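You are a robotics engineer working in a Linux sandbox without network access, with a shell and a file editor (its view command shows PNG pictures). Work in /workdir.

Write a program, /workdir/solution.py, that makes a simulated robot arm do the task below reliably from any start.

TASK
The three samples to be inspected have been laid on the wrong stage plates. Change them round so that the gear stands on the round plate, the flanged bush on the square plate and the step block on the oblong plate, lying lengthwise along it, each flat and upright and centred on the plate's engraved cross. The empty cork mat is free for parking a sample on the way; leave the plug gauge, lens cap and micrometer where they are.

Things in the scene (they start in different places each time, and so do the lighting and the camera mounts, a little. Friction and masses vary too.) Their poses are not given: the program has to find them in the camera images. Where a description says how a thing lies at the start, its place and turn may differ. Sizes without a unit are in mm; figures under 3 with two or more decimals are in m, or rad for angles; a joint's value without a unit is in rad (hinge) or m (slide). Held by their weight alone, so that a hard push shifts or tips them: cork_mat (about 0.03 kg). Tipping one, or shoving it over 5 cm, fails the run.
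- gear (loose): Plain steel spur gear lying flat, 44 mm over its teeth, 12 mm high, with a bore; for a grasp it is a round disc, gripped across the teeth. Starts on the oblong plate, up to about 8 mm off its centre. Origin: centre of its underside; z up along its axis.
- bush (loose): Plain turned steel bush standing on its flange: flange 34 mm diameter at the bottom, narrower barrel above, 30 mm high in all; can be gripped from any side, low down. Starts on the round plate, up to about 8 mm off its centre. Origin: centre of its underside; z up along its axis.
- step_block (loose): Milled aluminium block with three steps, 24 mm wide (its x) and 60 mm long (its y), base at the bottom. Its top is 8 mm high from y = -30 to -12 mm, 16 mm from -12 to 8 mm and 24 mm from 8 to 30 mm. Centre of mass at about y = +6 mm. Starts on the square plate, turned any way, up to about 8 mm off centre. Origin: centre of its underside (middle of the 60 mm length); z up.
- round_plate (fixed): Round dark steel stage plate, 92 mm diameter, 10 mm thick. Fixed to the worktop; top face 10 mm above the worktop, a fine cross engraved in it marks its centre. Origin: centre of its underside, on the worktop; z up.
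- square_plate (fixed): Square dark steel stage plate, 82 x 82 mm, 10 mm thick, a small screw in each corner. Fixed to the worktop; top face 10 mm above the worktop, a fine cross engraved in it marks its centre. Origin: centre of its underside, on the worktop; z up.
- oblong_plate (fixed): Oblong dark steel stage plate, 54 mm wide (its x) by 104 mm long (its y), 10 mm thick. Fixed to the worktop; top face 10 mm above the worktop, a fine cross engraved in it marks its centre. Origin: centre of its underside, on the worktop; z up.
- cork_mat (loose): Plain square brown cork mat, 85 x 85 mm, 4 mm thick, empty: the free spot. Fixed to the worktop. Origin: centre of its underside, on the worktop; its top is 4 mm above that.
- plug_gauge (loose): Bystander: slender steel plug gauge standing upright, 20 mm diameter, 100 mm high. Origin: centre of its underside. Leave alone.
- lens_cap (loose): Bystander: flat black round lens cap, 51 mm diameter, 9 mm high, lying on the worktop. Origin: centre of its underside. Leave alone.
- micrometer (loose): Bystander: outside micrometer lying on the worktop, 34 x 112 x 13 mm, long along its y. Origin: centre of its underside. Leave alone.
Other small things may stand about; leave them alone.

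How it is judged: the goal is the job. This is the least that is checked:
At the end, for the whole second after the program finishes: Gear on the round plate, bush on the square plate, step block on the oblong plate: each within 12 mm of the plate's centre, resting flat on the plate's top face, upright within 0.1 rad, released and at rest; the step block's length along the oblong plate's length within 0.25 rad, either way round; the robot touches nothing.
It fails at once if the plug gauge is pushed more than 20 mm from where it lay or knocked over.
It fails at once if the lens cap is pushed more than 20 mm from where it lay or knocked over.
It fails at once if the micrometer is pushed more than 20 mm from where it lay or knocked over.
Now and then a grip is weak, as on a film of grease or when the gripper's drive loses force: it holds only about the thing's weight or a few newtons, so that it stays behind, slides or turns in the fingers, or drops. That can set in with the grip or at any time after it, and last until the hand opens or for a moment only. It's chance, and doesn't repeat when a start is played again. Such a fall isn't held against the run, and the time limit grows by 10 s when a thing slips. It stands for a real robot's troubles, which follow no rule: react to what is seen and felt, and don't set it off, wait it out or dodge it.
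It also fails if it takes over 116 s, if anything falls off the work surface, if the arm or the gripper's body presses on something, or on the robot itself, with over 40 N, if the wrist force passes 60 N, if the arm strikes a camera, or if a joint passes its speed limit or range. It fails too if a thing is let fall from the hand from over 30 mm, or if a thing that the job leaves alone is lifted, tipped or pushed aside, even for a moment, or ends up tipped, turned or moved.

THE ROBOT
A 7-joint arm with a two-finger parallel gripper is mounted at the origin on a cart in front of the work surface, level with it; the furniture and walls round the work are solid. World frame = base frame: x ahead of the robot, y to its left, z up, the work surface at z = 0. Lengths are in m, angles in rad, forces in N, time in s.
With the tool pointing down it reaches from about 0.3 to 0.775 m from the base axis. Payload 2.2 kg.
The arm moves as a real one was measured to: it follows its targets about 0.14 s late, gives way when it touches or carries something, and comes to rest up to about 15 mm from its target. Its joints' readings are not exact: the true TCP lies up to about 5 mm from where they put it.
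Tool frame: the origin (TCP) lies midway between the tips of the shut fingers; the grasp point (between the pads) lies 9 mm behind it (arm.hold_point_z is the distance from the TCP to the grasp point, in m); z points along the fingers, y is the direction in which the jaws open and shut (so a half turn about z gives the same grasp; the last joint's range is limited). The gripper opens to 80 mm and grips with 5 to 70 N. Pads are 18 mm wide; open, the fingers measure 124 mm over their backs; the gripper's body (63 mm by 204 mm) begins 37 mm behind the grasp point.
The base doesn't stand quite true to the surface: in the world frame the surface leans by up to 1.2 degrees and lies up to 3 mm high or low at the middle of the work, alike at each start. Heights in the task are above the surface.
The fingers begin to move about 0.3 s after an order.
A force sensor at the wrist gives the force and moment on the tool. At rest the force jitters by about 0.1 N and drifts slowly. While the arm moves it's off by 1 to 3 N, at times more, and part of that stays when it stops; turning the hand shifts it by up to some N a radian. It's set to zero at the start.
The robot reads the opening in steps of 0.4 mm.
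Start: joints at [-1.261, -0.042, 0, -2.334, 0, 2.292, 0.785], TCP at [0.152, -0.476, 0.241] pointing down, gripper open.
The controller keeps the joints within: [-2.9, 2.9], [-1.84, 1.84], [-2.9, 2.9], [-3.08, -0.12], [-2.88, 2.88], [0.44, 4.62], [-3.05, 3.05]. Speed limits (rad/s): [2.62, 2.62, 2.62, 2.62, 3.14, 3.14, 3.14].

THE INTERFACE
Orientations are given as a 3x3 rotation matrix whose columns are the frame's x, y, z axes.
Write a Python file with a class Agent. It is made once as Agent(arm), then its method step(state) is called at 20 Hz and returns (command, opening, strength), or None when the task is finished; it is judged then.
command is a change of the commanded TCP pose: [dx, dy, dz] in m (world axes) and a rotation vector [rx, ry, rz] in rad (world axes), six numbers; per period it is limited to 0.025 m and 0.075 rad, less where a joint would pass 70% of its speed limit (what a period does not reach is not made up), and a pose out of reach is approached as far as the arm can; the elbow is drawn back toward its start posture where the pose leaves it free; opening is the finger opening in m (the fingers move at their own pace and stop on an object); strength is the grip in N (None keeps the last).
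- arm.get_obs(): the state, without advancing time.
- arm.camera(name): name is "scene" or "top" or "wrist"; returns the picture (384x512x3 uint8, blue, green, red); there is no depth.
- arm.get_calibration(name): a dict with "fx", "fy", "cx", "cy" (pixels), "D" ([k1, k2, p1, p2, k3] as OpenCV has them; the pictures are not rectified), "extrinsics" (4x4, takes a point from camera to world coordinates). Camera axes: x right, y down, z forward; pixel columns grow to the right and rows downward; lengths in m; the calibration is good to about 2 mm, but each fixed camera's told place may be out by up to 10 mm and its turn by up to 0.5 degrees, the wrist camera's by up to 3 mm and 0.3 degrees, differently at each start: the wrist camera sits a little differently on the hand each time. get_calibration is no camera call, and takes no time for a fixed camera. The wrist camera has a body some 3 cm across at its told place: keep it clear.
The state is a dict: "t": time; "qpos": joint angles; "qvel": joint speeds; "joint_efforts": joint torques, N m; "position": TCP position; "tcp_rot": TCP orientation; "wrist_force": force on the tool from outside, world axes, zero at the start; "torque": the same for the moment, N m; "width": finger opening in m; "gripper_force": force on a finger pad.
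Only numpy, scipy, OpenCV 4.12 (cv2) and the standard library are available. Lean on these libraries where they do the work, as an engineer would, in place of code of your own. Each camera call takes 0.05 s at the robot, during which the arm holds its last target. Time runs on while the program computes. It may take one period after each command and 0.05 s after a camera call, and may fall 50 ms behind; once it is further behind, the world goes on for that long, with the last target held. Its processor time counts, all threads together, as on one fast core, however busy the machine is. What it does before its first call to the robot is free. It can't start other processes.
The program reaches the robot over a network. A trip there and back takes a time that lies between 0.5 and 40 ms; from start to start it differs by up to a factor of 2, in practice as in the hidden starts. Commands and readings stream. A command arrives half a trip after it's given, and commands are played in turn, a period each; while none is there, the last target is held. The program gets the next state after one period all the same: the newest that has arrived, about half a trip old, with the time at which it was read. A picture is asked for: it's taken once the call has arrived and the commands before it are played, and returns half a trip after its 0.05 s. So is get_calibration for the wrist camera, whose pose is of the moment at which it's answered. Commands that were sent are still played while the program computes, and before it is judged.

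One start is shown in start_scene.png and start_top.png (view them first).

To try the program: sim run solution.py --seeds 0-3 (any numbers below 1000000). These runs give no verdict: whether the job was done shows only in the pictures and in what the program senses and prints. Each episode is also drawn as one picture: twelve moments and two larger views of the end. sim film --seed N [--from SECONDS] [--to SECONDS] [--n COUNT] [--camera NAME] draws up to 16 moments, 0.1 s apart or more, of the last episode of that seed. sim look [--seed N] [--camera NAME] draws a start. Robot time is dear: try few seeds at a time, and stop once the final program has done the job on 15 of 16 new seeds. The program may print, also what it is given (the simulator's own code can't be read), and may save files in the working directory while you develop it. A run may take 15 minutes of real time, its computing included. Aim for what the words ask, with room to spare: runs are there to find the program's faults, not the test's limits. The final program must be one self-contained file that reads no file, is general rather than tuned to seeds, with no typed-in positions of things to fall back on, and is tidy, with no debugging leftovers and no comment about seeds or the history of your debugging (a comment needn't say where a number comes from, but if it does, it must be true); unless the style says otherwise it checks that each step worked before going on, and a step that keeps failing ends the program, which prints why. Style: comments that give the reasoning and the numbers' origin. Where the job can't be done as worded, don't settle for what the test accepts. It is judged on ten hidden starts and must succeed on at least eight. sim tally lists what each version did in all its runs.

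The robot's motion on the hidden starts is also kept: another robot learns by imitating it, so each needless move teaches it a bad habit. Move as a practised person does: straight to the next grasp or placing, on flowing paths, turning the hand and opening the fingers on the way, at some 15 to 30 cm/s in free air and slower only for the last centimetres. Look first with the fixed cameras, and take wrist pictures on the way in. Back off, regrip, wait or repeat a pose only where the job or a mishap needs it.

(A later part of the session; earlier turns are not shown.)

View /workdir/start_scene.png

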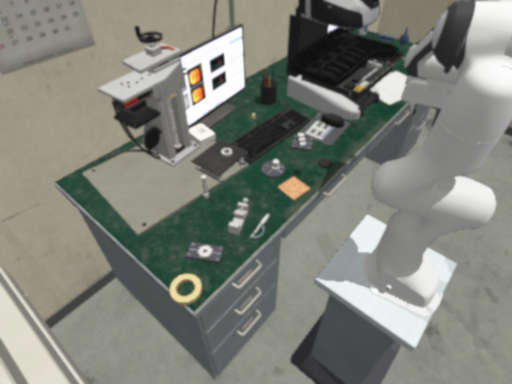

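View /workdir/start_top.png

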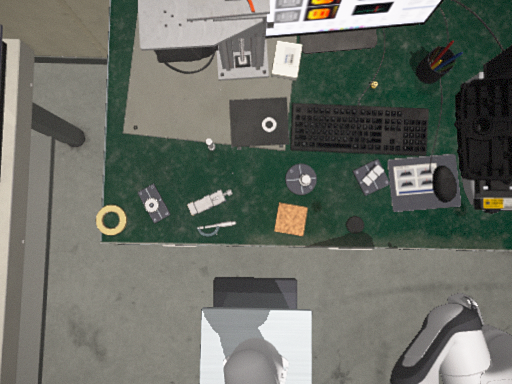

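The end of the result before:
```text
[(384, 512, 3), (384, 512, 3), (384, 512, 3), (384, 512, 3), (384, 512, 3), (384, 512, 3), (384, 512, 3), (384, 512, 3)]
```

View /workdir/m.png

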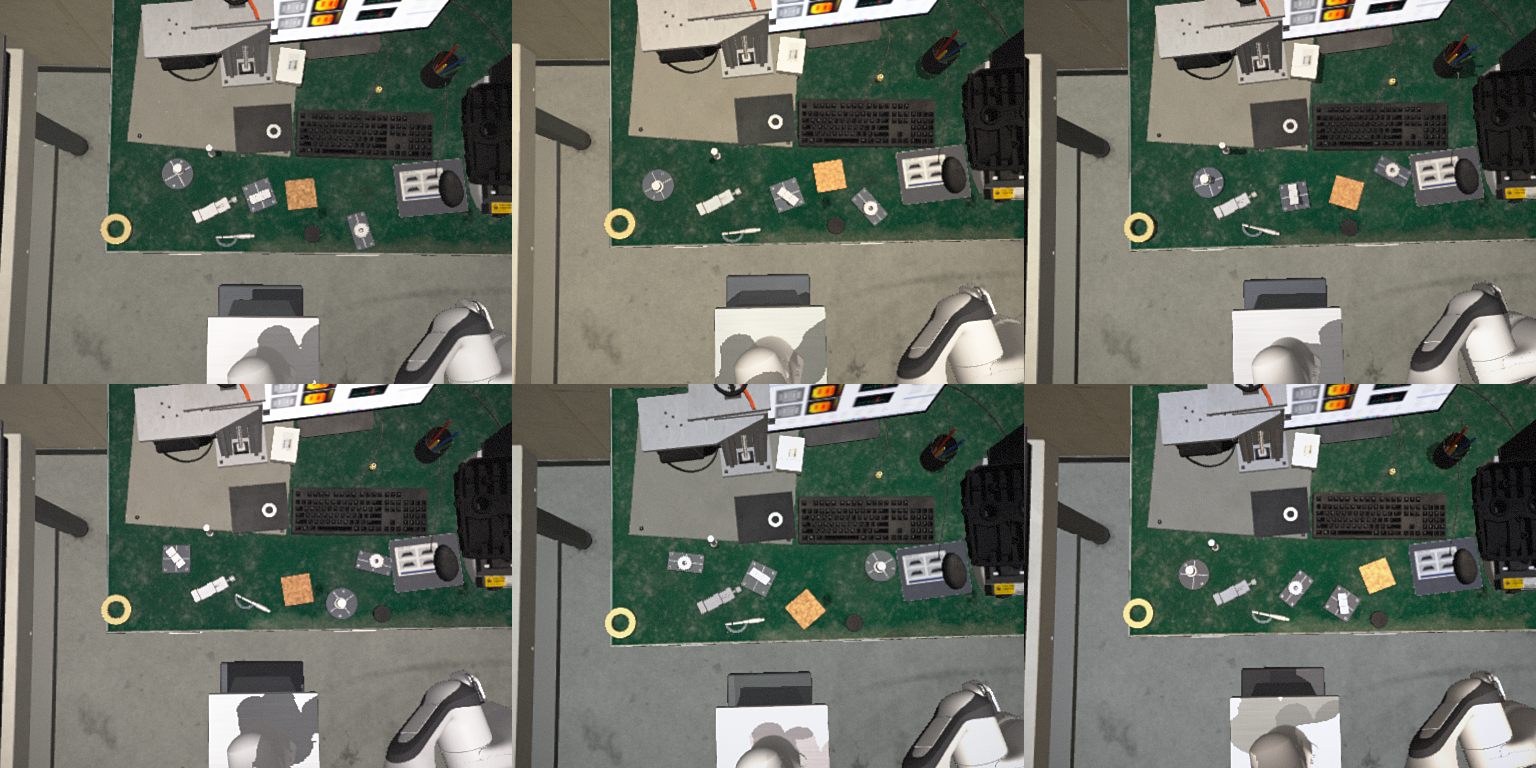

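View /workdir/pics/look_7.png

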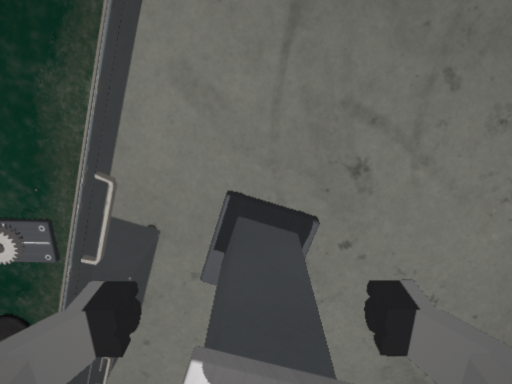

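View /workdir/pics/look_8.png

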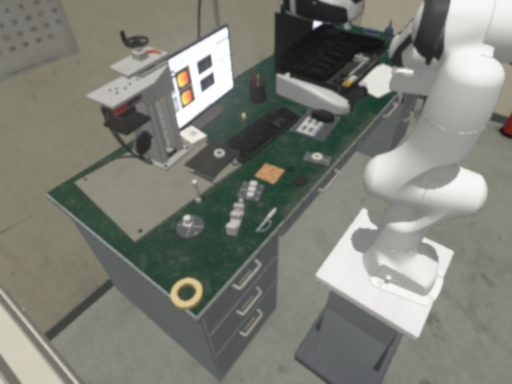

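```bash
cd /workdir; mkdir -p data; cat > probe.py <<'E'
import pickle,time,numpy as np,os
class Agent:
    def __init__(s,arm): s.arm=arm
    def step(s,st):
        a=s.arm
        d={n:(a.camera(n),a.get_calibration(n)) for n in('top','scene','wrist')}
        d['st']=st
        n=len([f for f in os.listdir('/workdir/data') if f.startswith('start')])
        pickle.dump(d,open(f'/workdir/data/start_{time.time_ns()}.pkl','wb'))
        np.set_printoptions(precision=4,suppress=True)
        print(st,a.hold_point_z,[x for x in dir(a) if x[0]!='_'])
        for n in('top','scene','wrist'): print(n,d[n][1])
        return None
E
sim run probe.py --seeds 0-1; ls data pics
```

```text
seed 0: ran (1.58 s)
  peaks (forces smoothed over 0.04 s; joint_speed as a share of its limit): {'wrist_N': 0.05, 'joint_speed': 0.0}
  printed:
    {'t': 0.0, 'qpos': array([-1.2611, -0.0409,  0.0002, -2.334 , -0.    ,  2.2922,  0.7854]), 'qvel': array([-0.002 , -0.0008, -0.0021, -0.0004,  0.0009,  0.0029, -0.0001]), 'joint_efforts': array([ -0.1508, -26.3952,  -0.1847,  20.9759,   0.4814,   2.3323,
            -0.0651]), 'position': array([ 0.1524, -0.4762,  0.2409]), 'tcp_rot': array([[ 0.3049, -0.9524, -0.0003],
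           [-0.9524, -0.3049,  0.0008],
           [-0.0009,  0.    , -1.    ]]), 'wrist_force': array([0., 0., 0.]), 'torque': array([-0.0018, -0.0011, -0.0026]), 'gripper_force': 0.0, 'width': 0.080376} 0.0088 ['IKError', 'camera', 'get_calibration', 'get_obs', 'hold_point_z']
    top {'fx': 461.4573034763117, 'fy': 461.4573034763117, 'cx': 255.75394635197776, 'cy': 194.16529073054062, 'D': array([0.0429, 0.    , 0.    , 0.    , 0.    ]), 'extrinsics': array([[-0.0002, -0.9967,  0.0817,  0.3974],
           [-0.9999,  0.0015,  0.0161,  0.0015],
           [-0.0161, -0.0817, -0.9965,  1.3562],
           [ 0.    ,  0.    ,  0.    ,  1.    ]])}
    scene {'fx': 338.45587519146085, 'fy': 338.45587519146085, 'cx': 258.88604440123027, 'cy': 184.63285852738198, 'D': array([-0.0107,  0.    ,  0.    ,  0.    ,  0.    ]), 'extrinsics': array([[-0.7999, -0.4173,  0.4313, -0.0434],
           [-0.5994,  0.5899, -0.5411,  0.631 ],
           [-0.0286, -0.6913, -0.722 ,  0.8938],
           [ 0.    ,  0.    ,  0.    ,  1.    ]])}
    wrist {'fx': 309.827728374233, 'fy': 309.827728374233, 'cx': 260.65562185292714, 'cy': 189.0374318184911, 'D': array([-0.013,  0.   ,  0.   ,  0.   ,  0.   ]), 'extrinsics': array([[-0.9523, -0.2887, -0.0991,  0.1698],
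           [-0.3052,  0.9006,  0.3095, -0.5428],
           [-0.0001,  0.325 , -0.9457,  0.3329],
           [ 0.    ,  0.    ,  0.    ,  1.    ]])}
seed 1: ran (1.53 s)
  peaks (forces smoothed over 0.04 s; joint_speed as a share of its limit): {'wrist_N': 0.04, 'joint_speed': 0.0}
  printed:
    {'t': 0.0, 'qpos': array([-1.2611, -0.0409,  0.0001, -2.334 ,  0.    ,  2.2923,  0.7854]), 'qvel': array([-0.0017, -0.0001,  0.0016,  0.0013,  0.0011,  0.0014,  0.0005]), 'joint_efforts': array([ -0.1497, -26.3871,  -0.1808,  20.9856,   0.4887,   2.3354,
            -0.0653]), 'position': array([ 0.1524, -0.4762,  0.2409]), 'tcp_rot': array([[ 0.3049, -0.9524, -0.0003],
           [-0.9524, -0.3049,  0.0008],
           [-0.0009,  0.    , -1.    ]]), 'wrist_force': array([0., 0., 0.]), 'torque': array([ 0.0026, -0.006 ,  0.0018]), 'gripper_force': 0.0, 'width': 0.080376} 0.0088 ['IKError', 'camera', 'get_calibration', 'get_obs', 'hold_point_z']
    top {'fx': 461.4573034763117, 'fy': 461.4573034763117, 'cx': 255.75394635197776, 'cy': 194.16529073054062, 'D': array([0.0429, 0.    , 0.    , 0.    , 0.    ]), 'extrinsics': array([[-0.0191, -0.9982,  0.0575,  0.3922],
           [-0.9997,  0.02  ,  0.0135, -0.0075],
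           [-0.0146, -0.0572, -0.9983,  1.3484],
           [ 0.    ,  0.    ,  0.    ,  1.    ]])}
    scene {'fx': 338.45587519146085, 'fy': 338.45587519146085, 'cx': 258.88604440123027, 'cy': 184.63285852738198, 'D': array([-0.0107,  0.    ,  0.    ,  0.    ,  0.    ]), 'extrinsics': array([[-0.767 , -0.4529,  0.4544, -0.0255],
           [-0.6414,  0.5595, -0.525 ,  0.6506],
           [-0.0165, -0.6941, -0.7197,  0.893 ],
           [ 0.    ,  0.    ,  0.    ,  1.    ]])}
    wrist {'fx': 309.827728374233, 'fy': 309.827728374233, 'cx': 260.65562185292714, 'cy': 189.0374318184911, 'D': array([-0.013,  0.   ,  0.   ,  0.   ,  0.   ]), 'extrinsics': array([[-0.9523, -0.2887, -0.0991,  0.1698],
           [-0.3052,  0.9006,  0.3095, -0.5428],
           [-0.0001,  0.325 , -0.9457,  0.3329],
           [ 0.    ,  0.    ,  0.    ,  1.    ]])}
2 run
data:
start_1799213693637313544.pkl
start_1799213693656692728.pkl

pics:
look_1.png
look_2.png
look_3.png
look_4.png
look_5.png
look_6.png
look_7.png
look_8.png
```

```bash
cd /workdir; sed -i 's/^        print(st.*//; s/^        for n in(.top.,.scene.,.wrist.): print.*/        print(d["top"][1]["extrinsics"][:3,3])/' probe.py; sim run probe.py --seeds 2-23 > probe.log; grep -E "^seed|\[" probe.log | grep -v peaks | paste - - 
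cat > common.py <<'E'
import pickle,glob,re,numpy as np,cv2
def starts():
    D=[pickle.load(open(f,'rb')) for f in sorted(glob.glob('/workdir/data/start_*.pkl'))]
    return D
def proj(c,P):
    T=np.linalg.inv(c['extrinsics']);p=P@T[:3,:3].T+T[:3,3]
    x=p[...,0]/p[...,2];y=p[...,1]/p[...,2];k=1+c['D'][0]*(x*x+y*y)
    return np.stack([c['fx']*x*k+c['cx'],c['fy']*y*k+c['cy']],-1)
def ortho(im,c,z=0.01,x0=0.7,x1=0.28,y0=0.5,y1=-0.55,r=0.001):
    X,Y=np.meshgrid(np.arange(x0,x1,-r),np.arange(y0,y1,-r),indexing='ij')
    uv=proj(c,np.stack([X,Y,X*0+z],-1)).astype(np.float32)
    return cv2.remap(im,uv[...,0],uv[...,1],cv2.INTER_CUBIC)
E
python3 -c "
from common import *
D=starts()
O=[ortho(*d['top'],x0=0.65,x1=0.3) for d in D]
for k in range(3):
  cv2.imwrite(f'm{k}.png',np.vstack([np.hstack(O[k*8+2*i:k*8+2*i+2]) for i in range(4)]))
"
```

View /workdir/m0.png

View /workdir/m1.png

View /workdir/m2.png

```text
seed 2: ran (1.58 s)	    [ 0.382  -0.0175  1.3816]
seed 3: ran (1.6 s)	    [ 0.3968 -0.0176  1.3757]
seed 4: ran (1.57 s)	    [ 0.3952 -0.0098  1.3432]
seed 5: ran (1.6 s)	    [ 0.3709 -0.0109  1.3744]
seed 6: ran (1.54 s)	    [ 0.377  -0.0287  1.3779]
seed 7: ran (1.57 s)	    [ 0.3925 -0.0007  1.3463]
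seed 8: ran (1.6 s)	    [ 0.3697 -0.0063  1.3703]
seed 9: ran (1.55 s)	    [ 0.3711 -0.0134  1.3742]
seed 10: ran (1.57 s)	    [ 0.3839 -0.0171  1.3795]
seed 11: ran (1.55 s)	    [ 0.3697 -0.012   1.3479]
seed 12: ran (1.56 s)	    [ 0.3734 -0.0182  1.3782]
seed 13: ran (1.54 s)	    [ 0.3946 -0.0232  1.358 ]
seed 14: ran (1.6 s)	    [ 0.3701 -0.0111  1.3484]
seed 15: ran (1.56 s)	    [ 0.3766 -0.0265  1.3483]
seed 16: ran (1.55 s)	    [ 0.3655 -0.0159  1.3794]
seed 17: ran (1.59 s)	    [ 0.3893 -0.0008  1.3449]
seed 18: ran (1.56 s)	    [ 0.3666 -0.0231  1.369 ]
seed 19: ran (1.57 s)	    [ 0.378  -0.0177  1.3742]
seed 20: ran (1.57 s)	    [ 0.4011 -0.0044  1.377 ]
seed 21: ran (1.59 s)	    [ 0.3934 -0.0215  1.3872]
seed 22: ran (1.6 s)	    [ 0.3942 -0.0203  1.3848]
seed 23: ran (1.58 s)	    [ 0.3773 -0.0128  1.3769]
```

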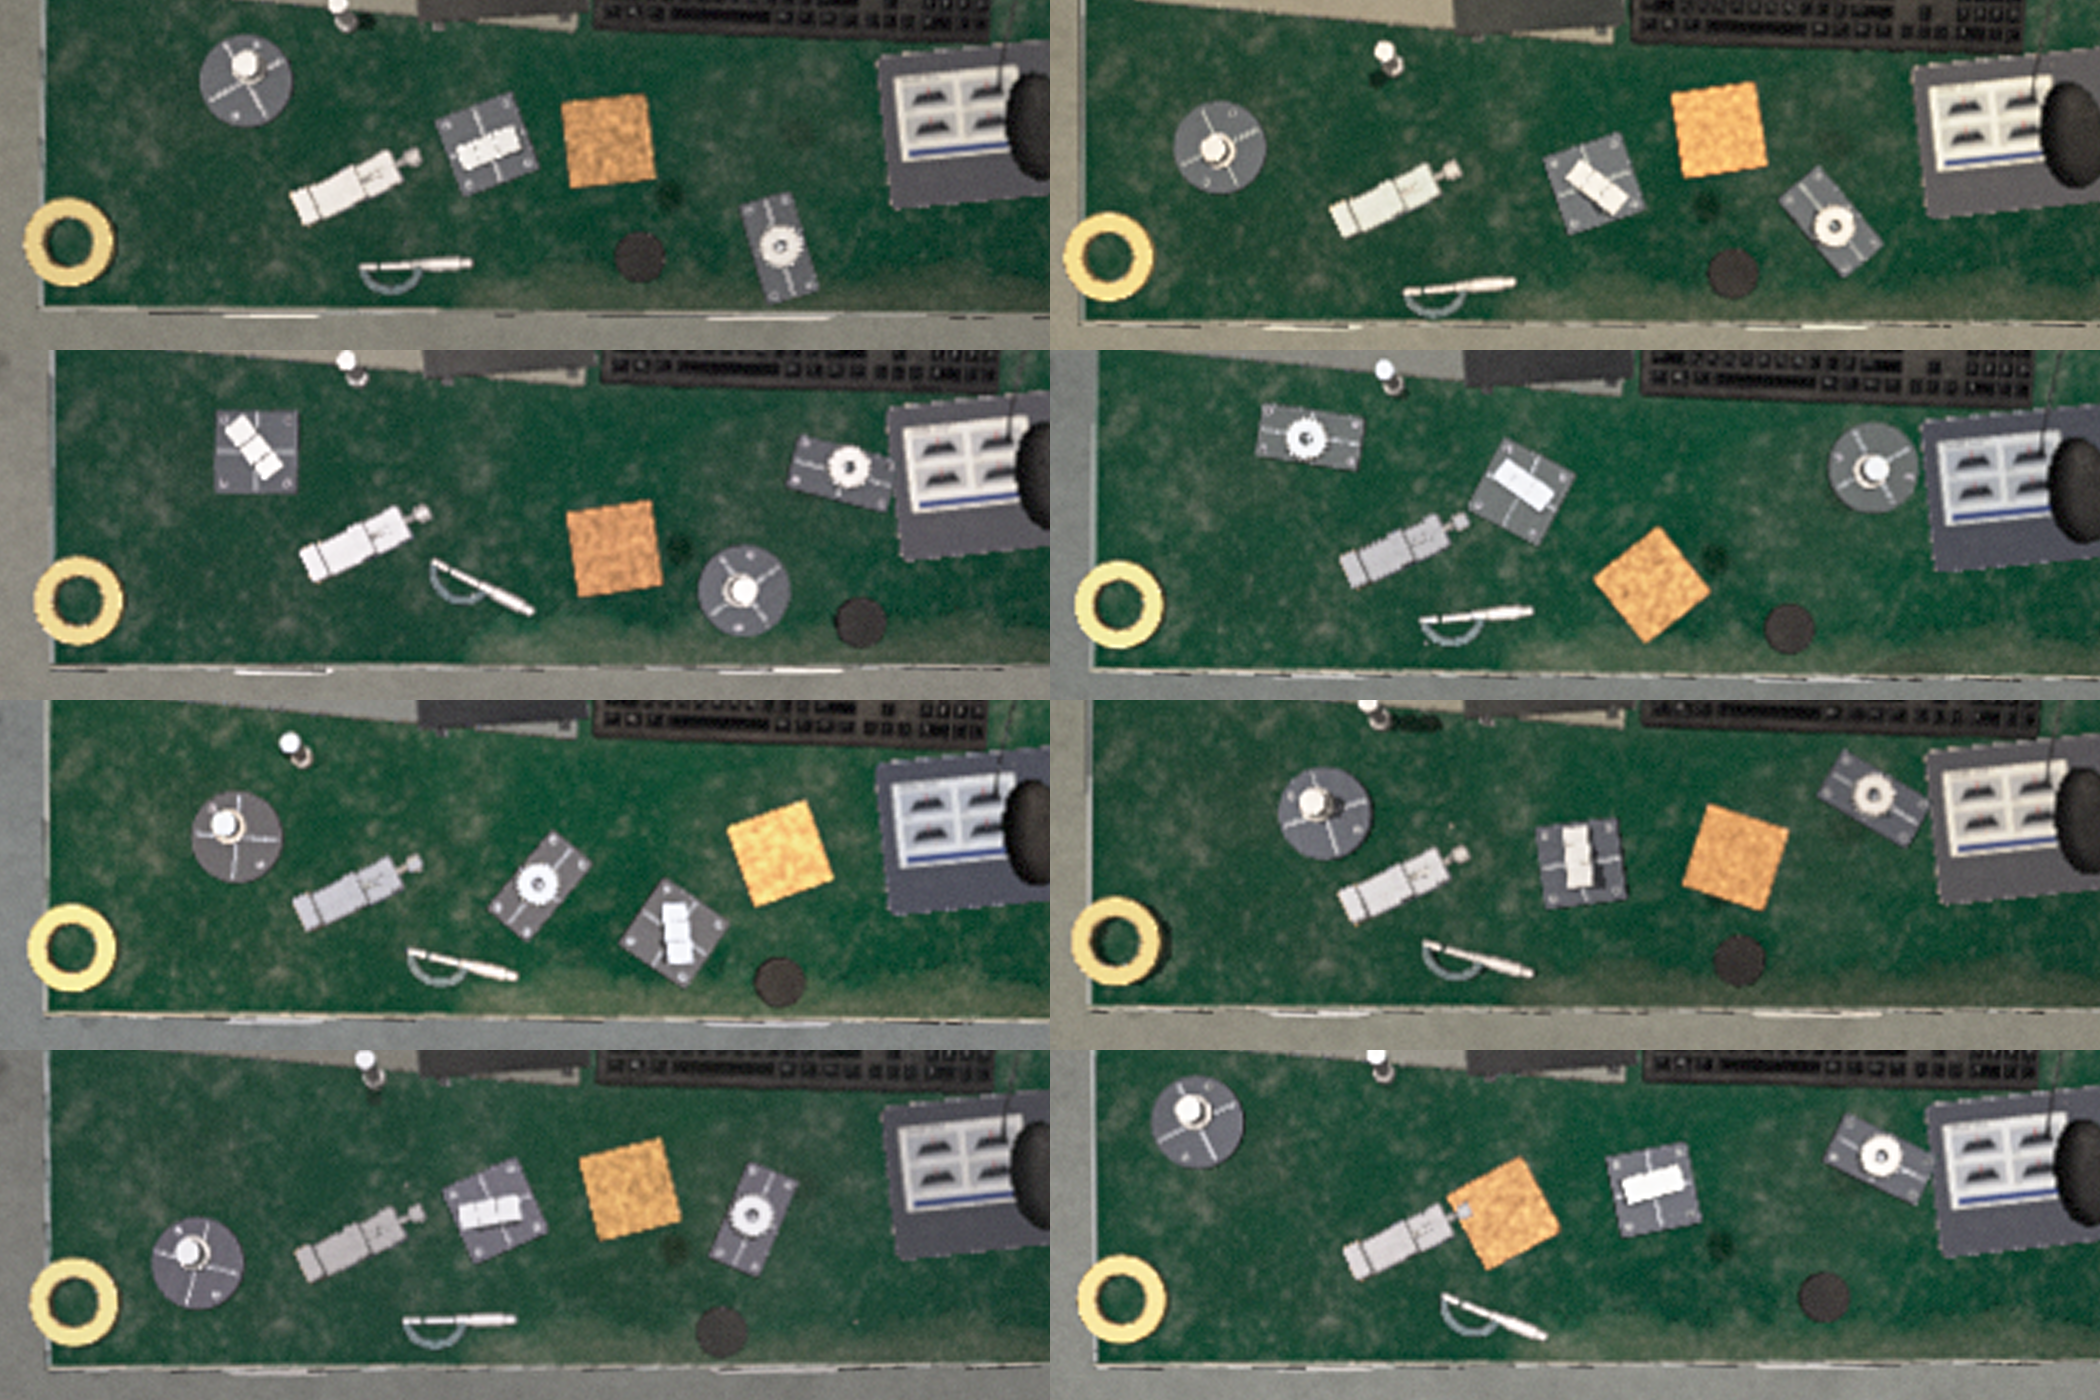

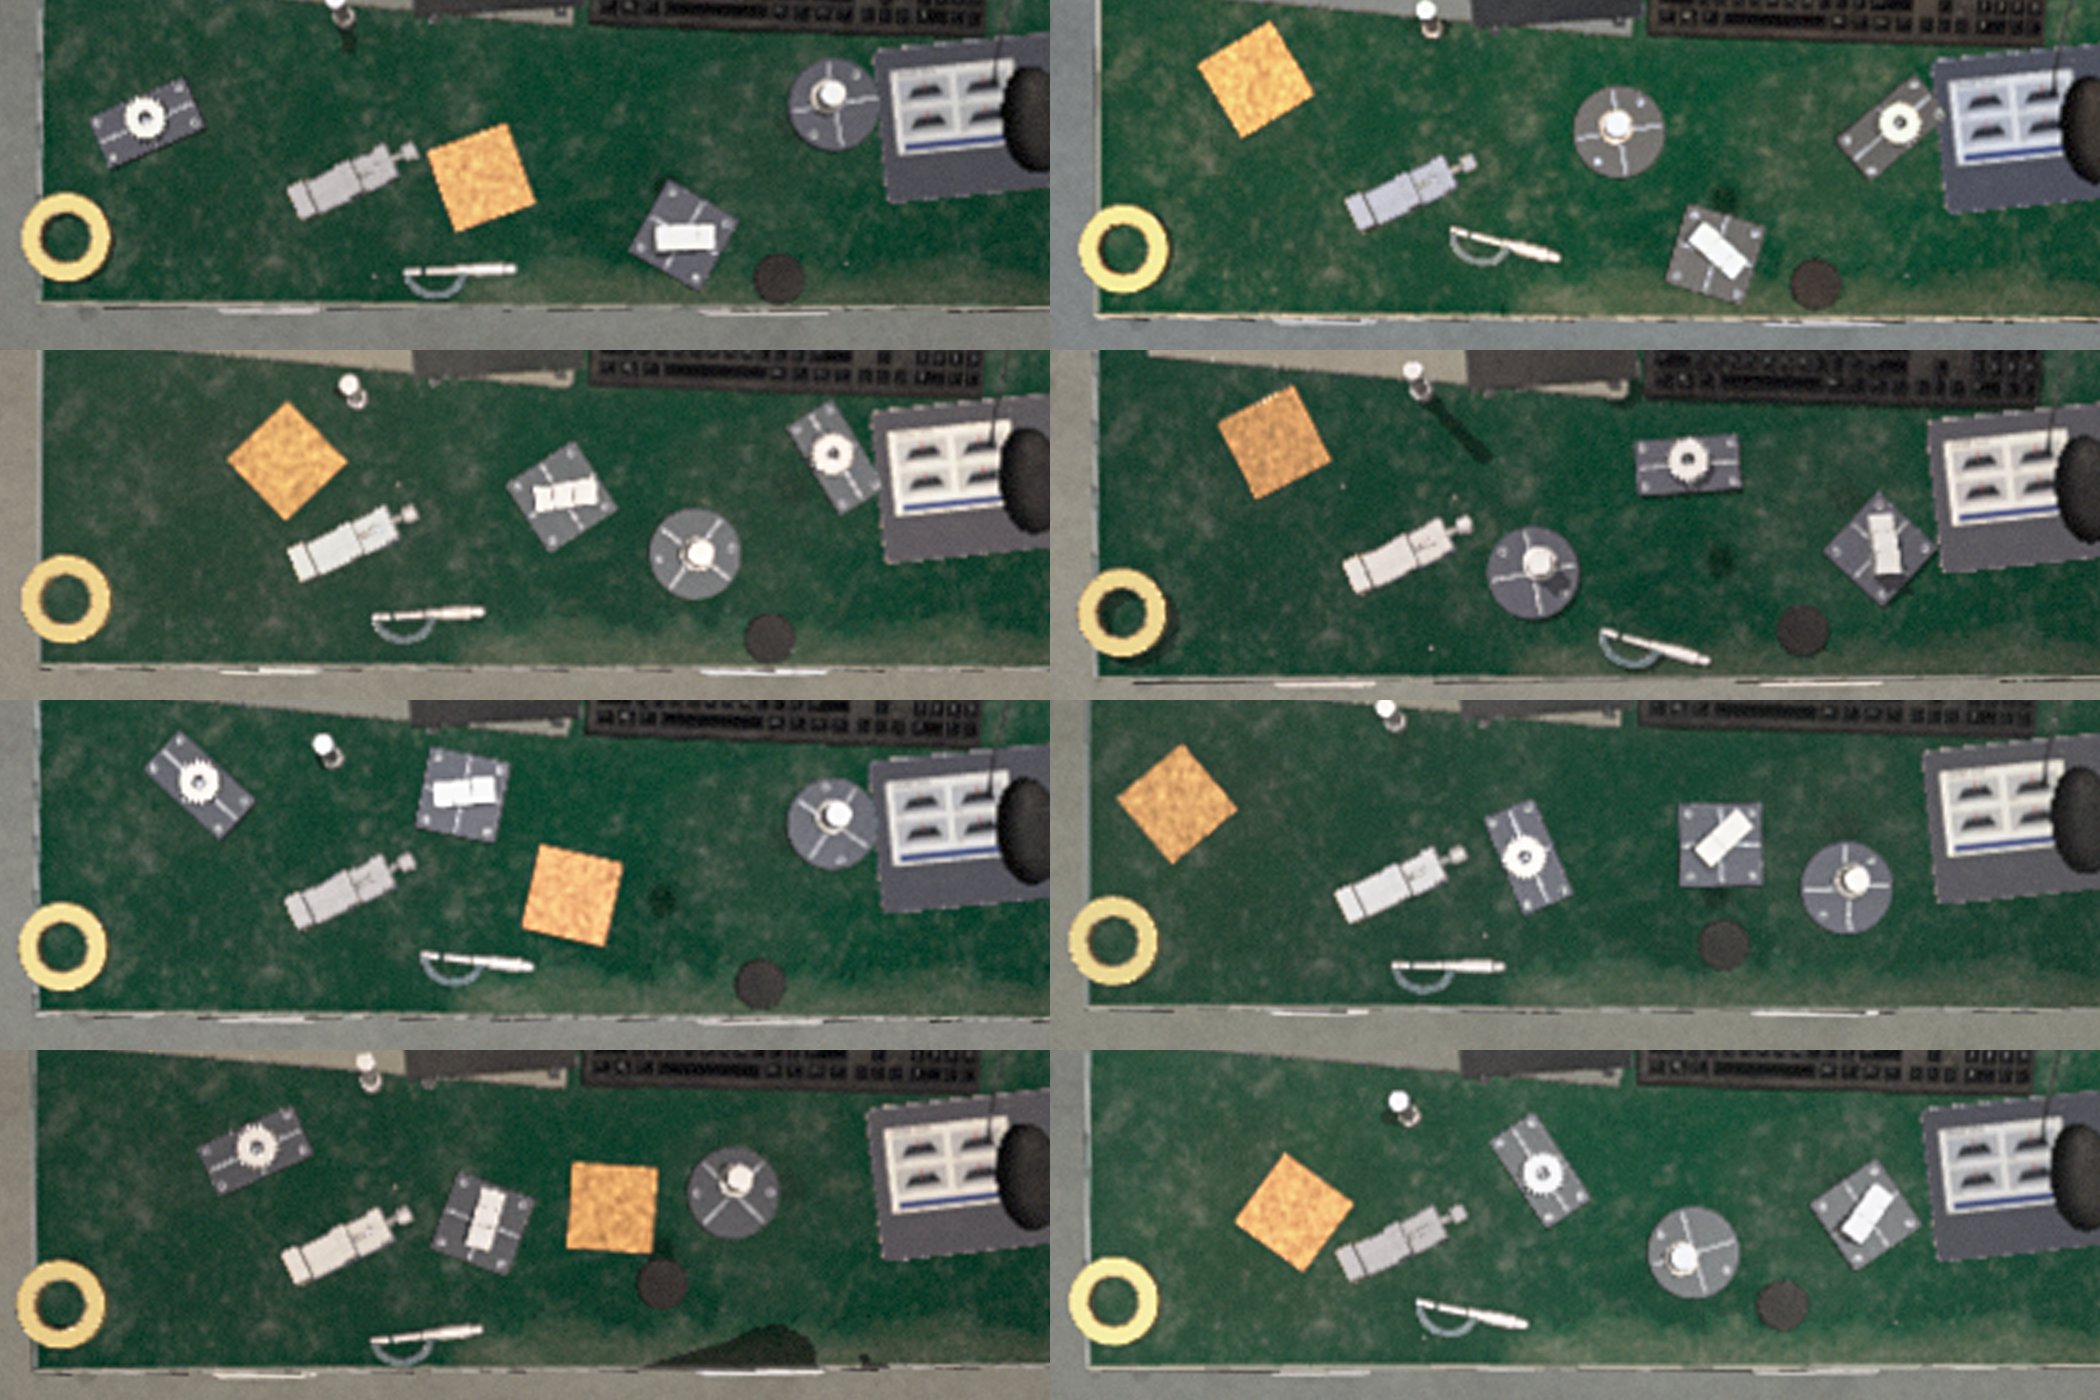

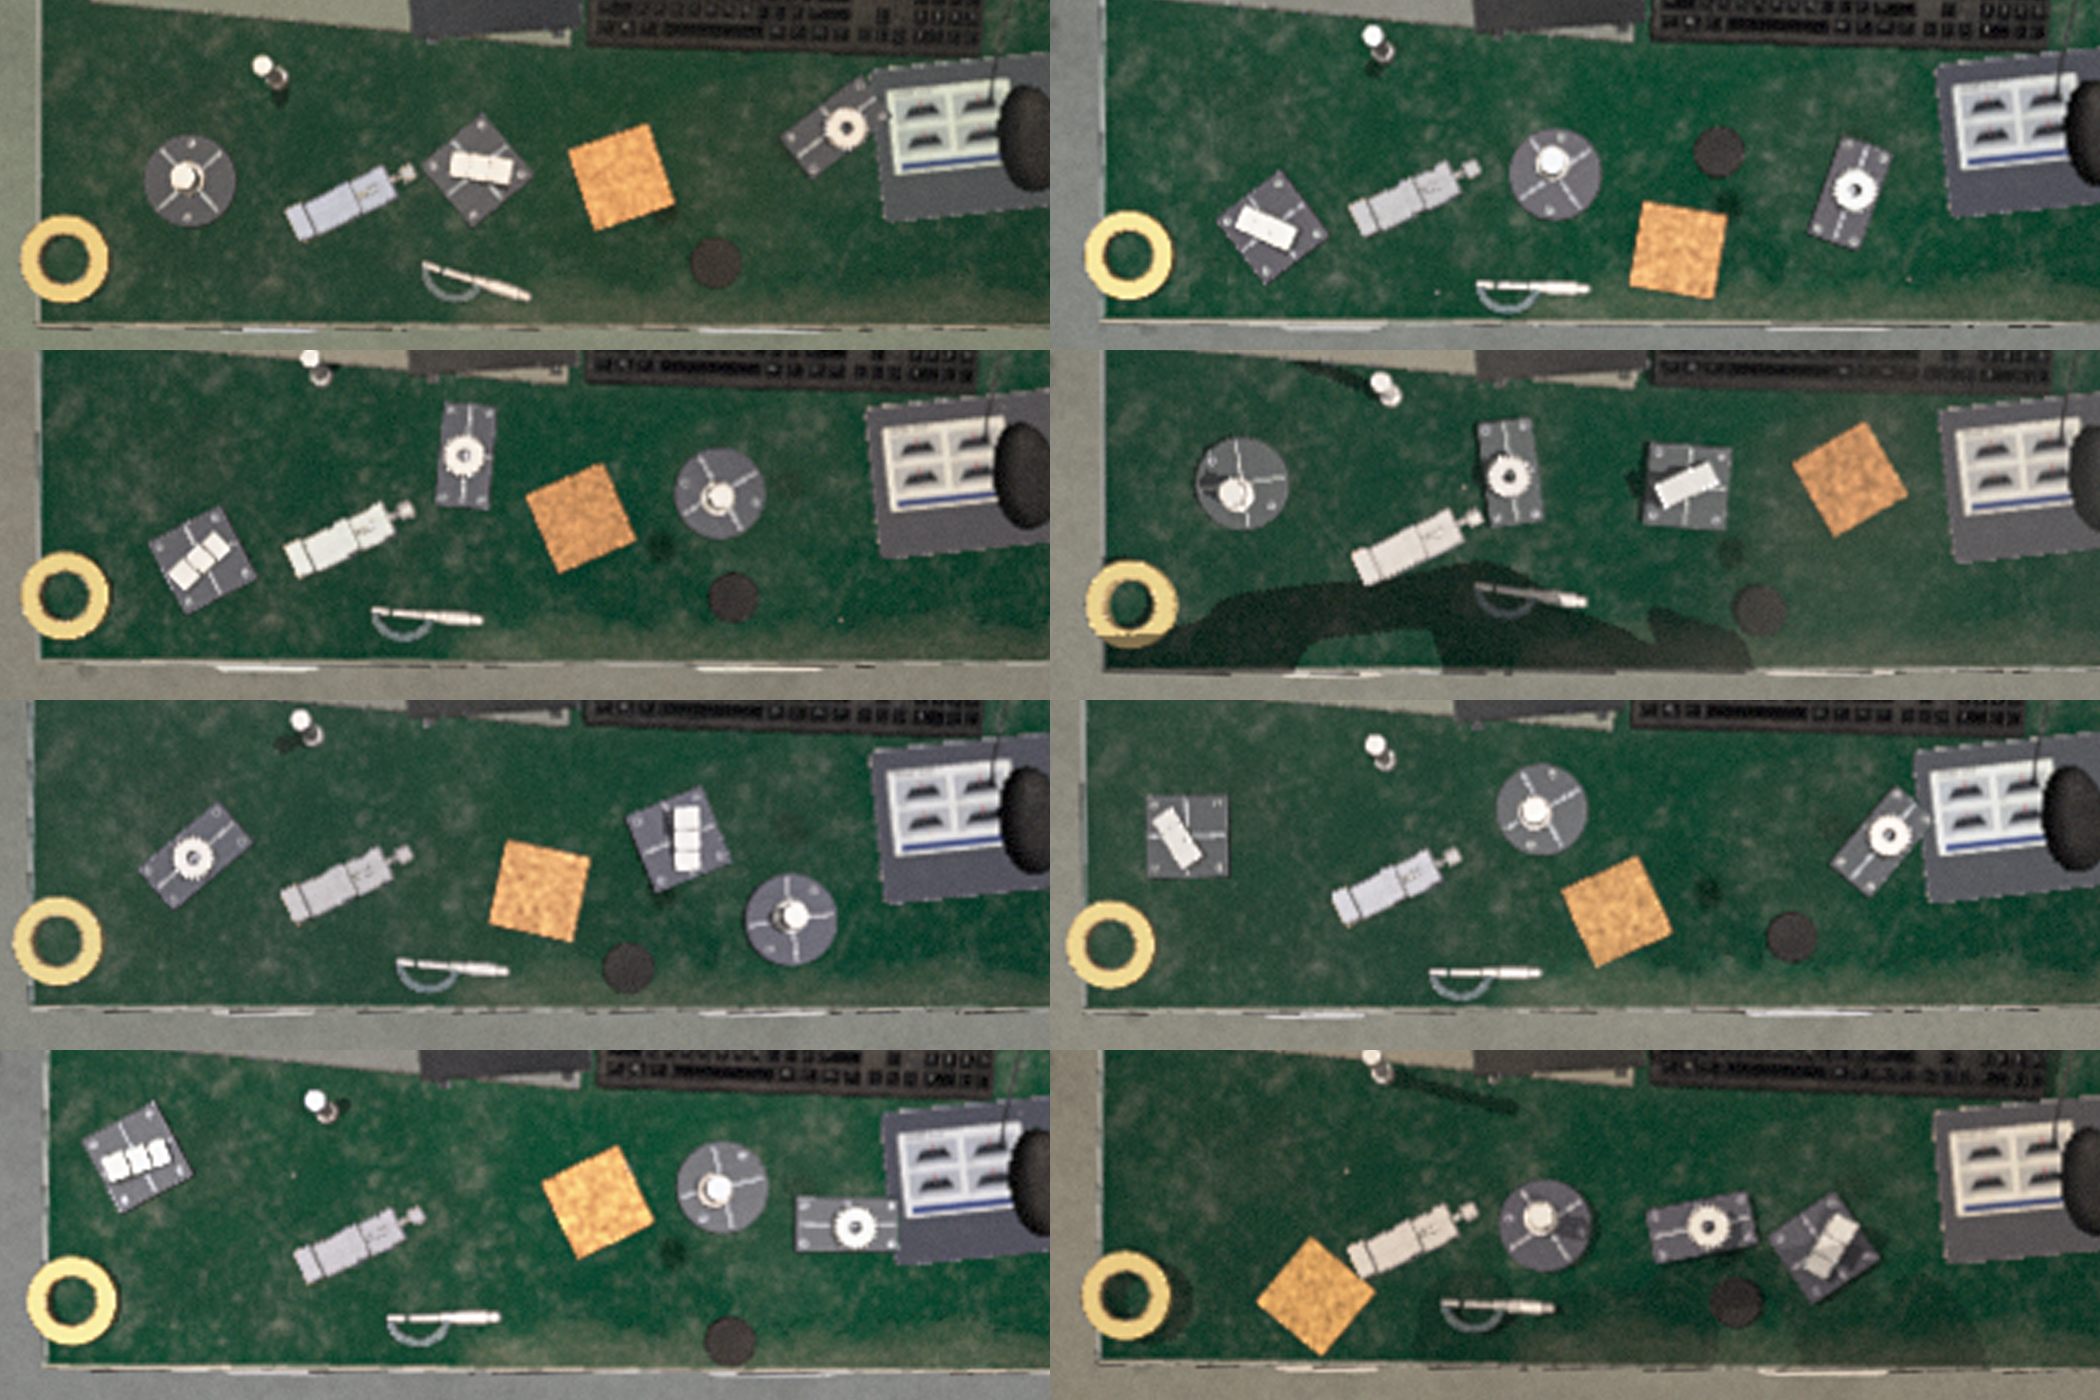

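```bash
cd /workdir; python3 -c "
from common import *
D=starts()
O=[]
for d in D[:3]+D[19:20]+D[22:24]:
  im,c=d['top']
  o=ortho(im,c,x0=0.75,x1=0.28,r=0.002).astype(np.float32)
  b,g,r=cv2.split(o)
  gr=(g-0.5*(r+b))/(g+10)
  O.append(np.hstack([o,cv2.cvtColor(np.clip(gr*600+50,0,255),8),cv2.cvtColor(o.min(2),8)]))
cv2.imwrite('m0.png',np.vstack(O))
O=[cv2.resize(d['scene'][0][100:290,150:370],None,fx=3.5,fy=3.5,interpolation=cv2.INTER_CUBIC) for d in D[:4]]
cv2.imwrite('m1.png',np.vstack([np.hstack(O[:2]),np.hstack(O[2:])]))
O=[cv2.resize(d['wrist'][0][260:],None,fx=3,fy=3,interpolation=cv2.INTER_CUBIC) for d in D[:4]]
cv2.imwrite('m2.png',np.vstack(O))
"
```

View /workdir/m0.png

View /workdir/m1.png

View /workdir/m2.png

```text
[ WARN:0@0.134] global loadsave.cpp:1063 imwrite_ Unsupported depth image for selected encoder is fallbacked to CV_8U.
```

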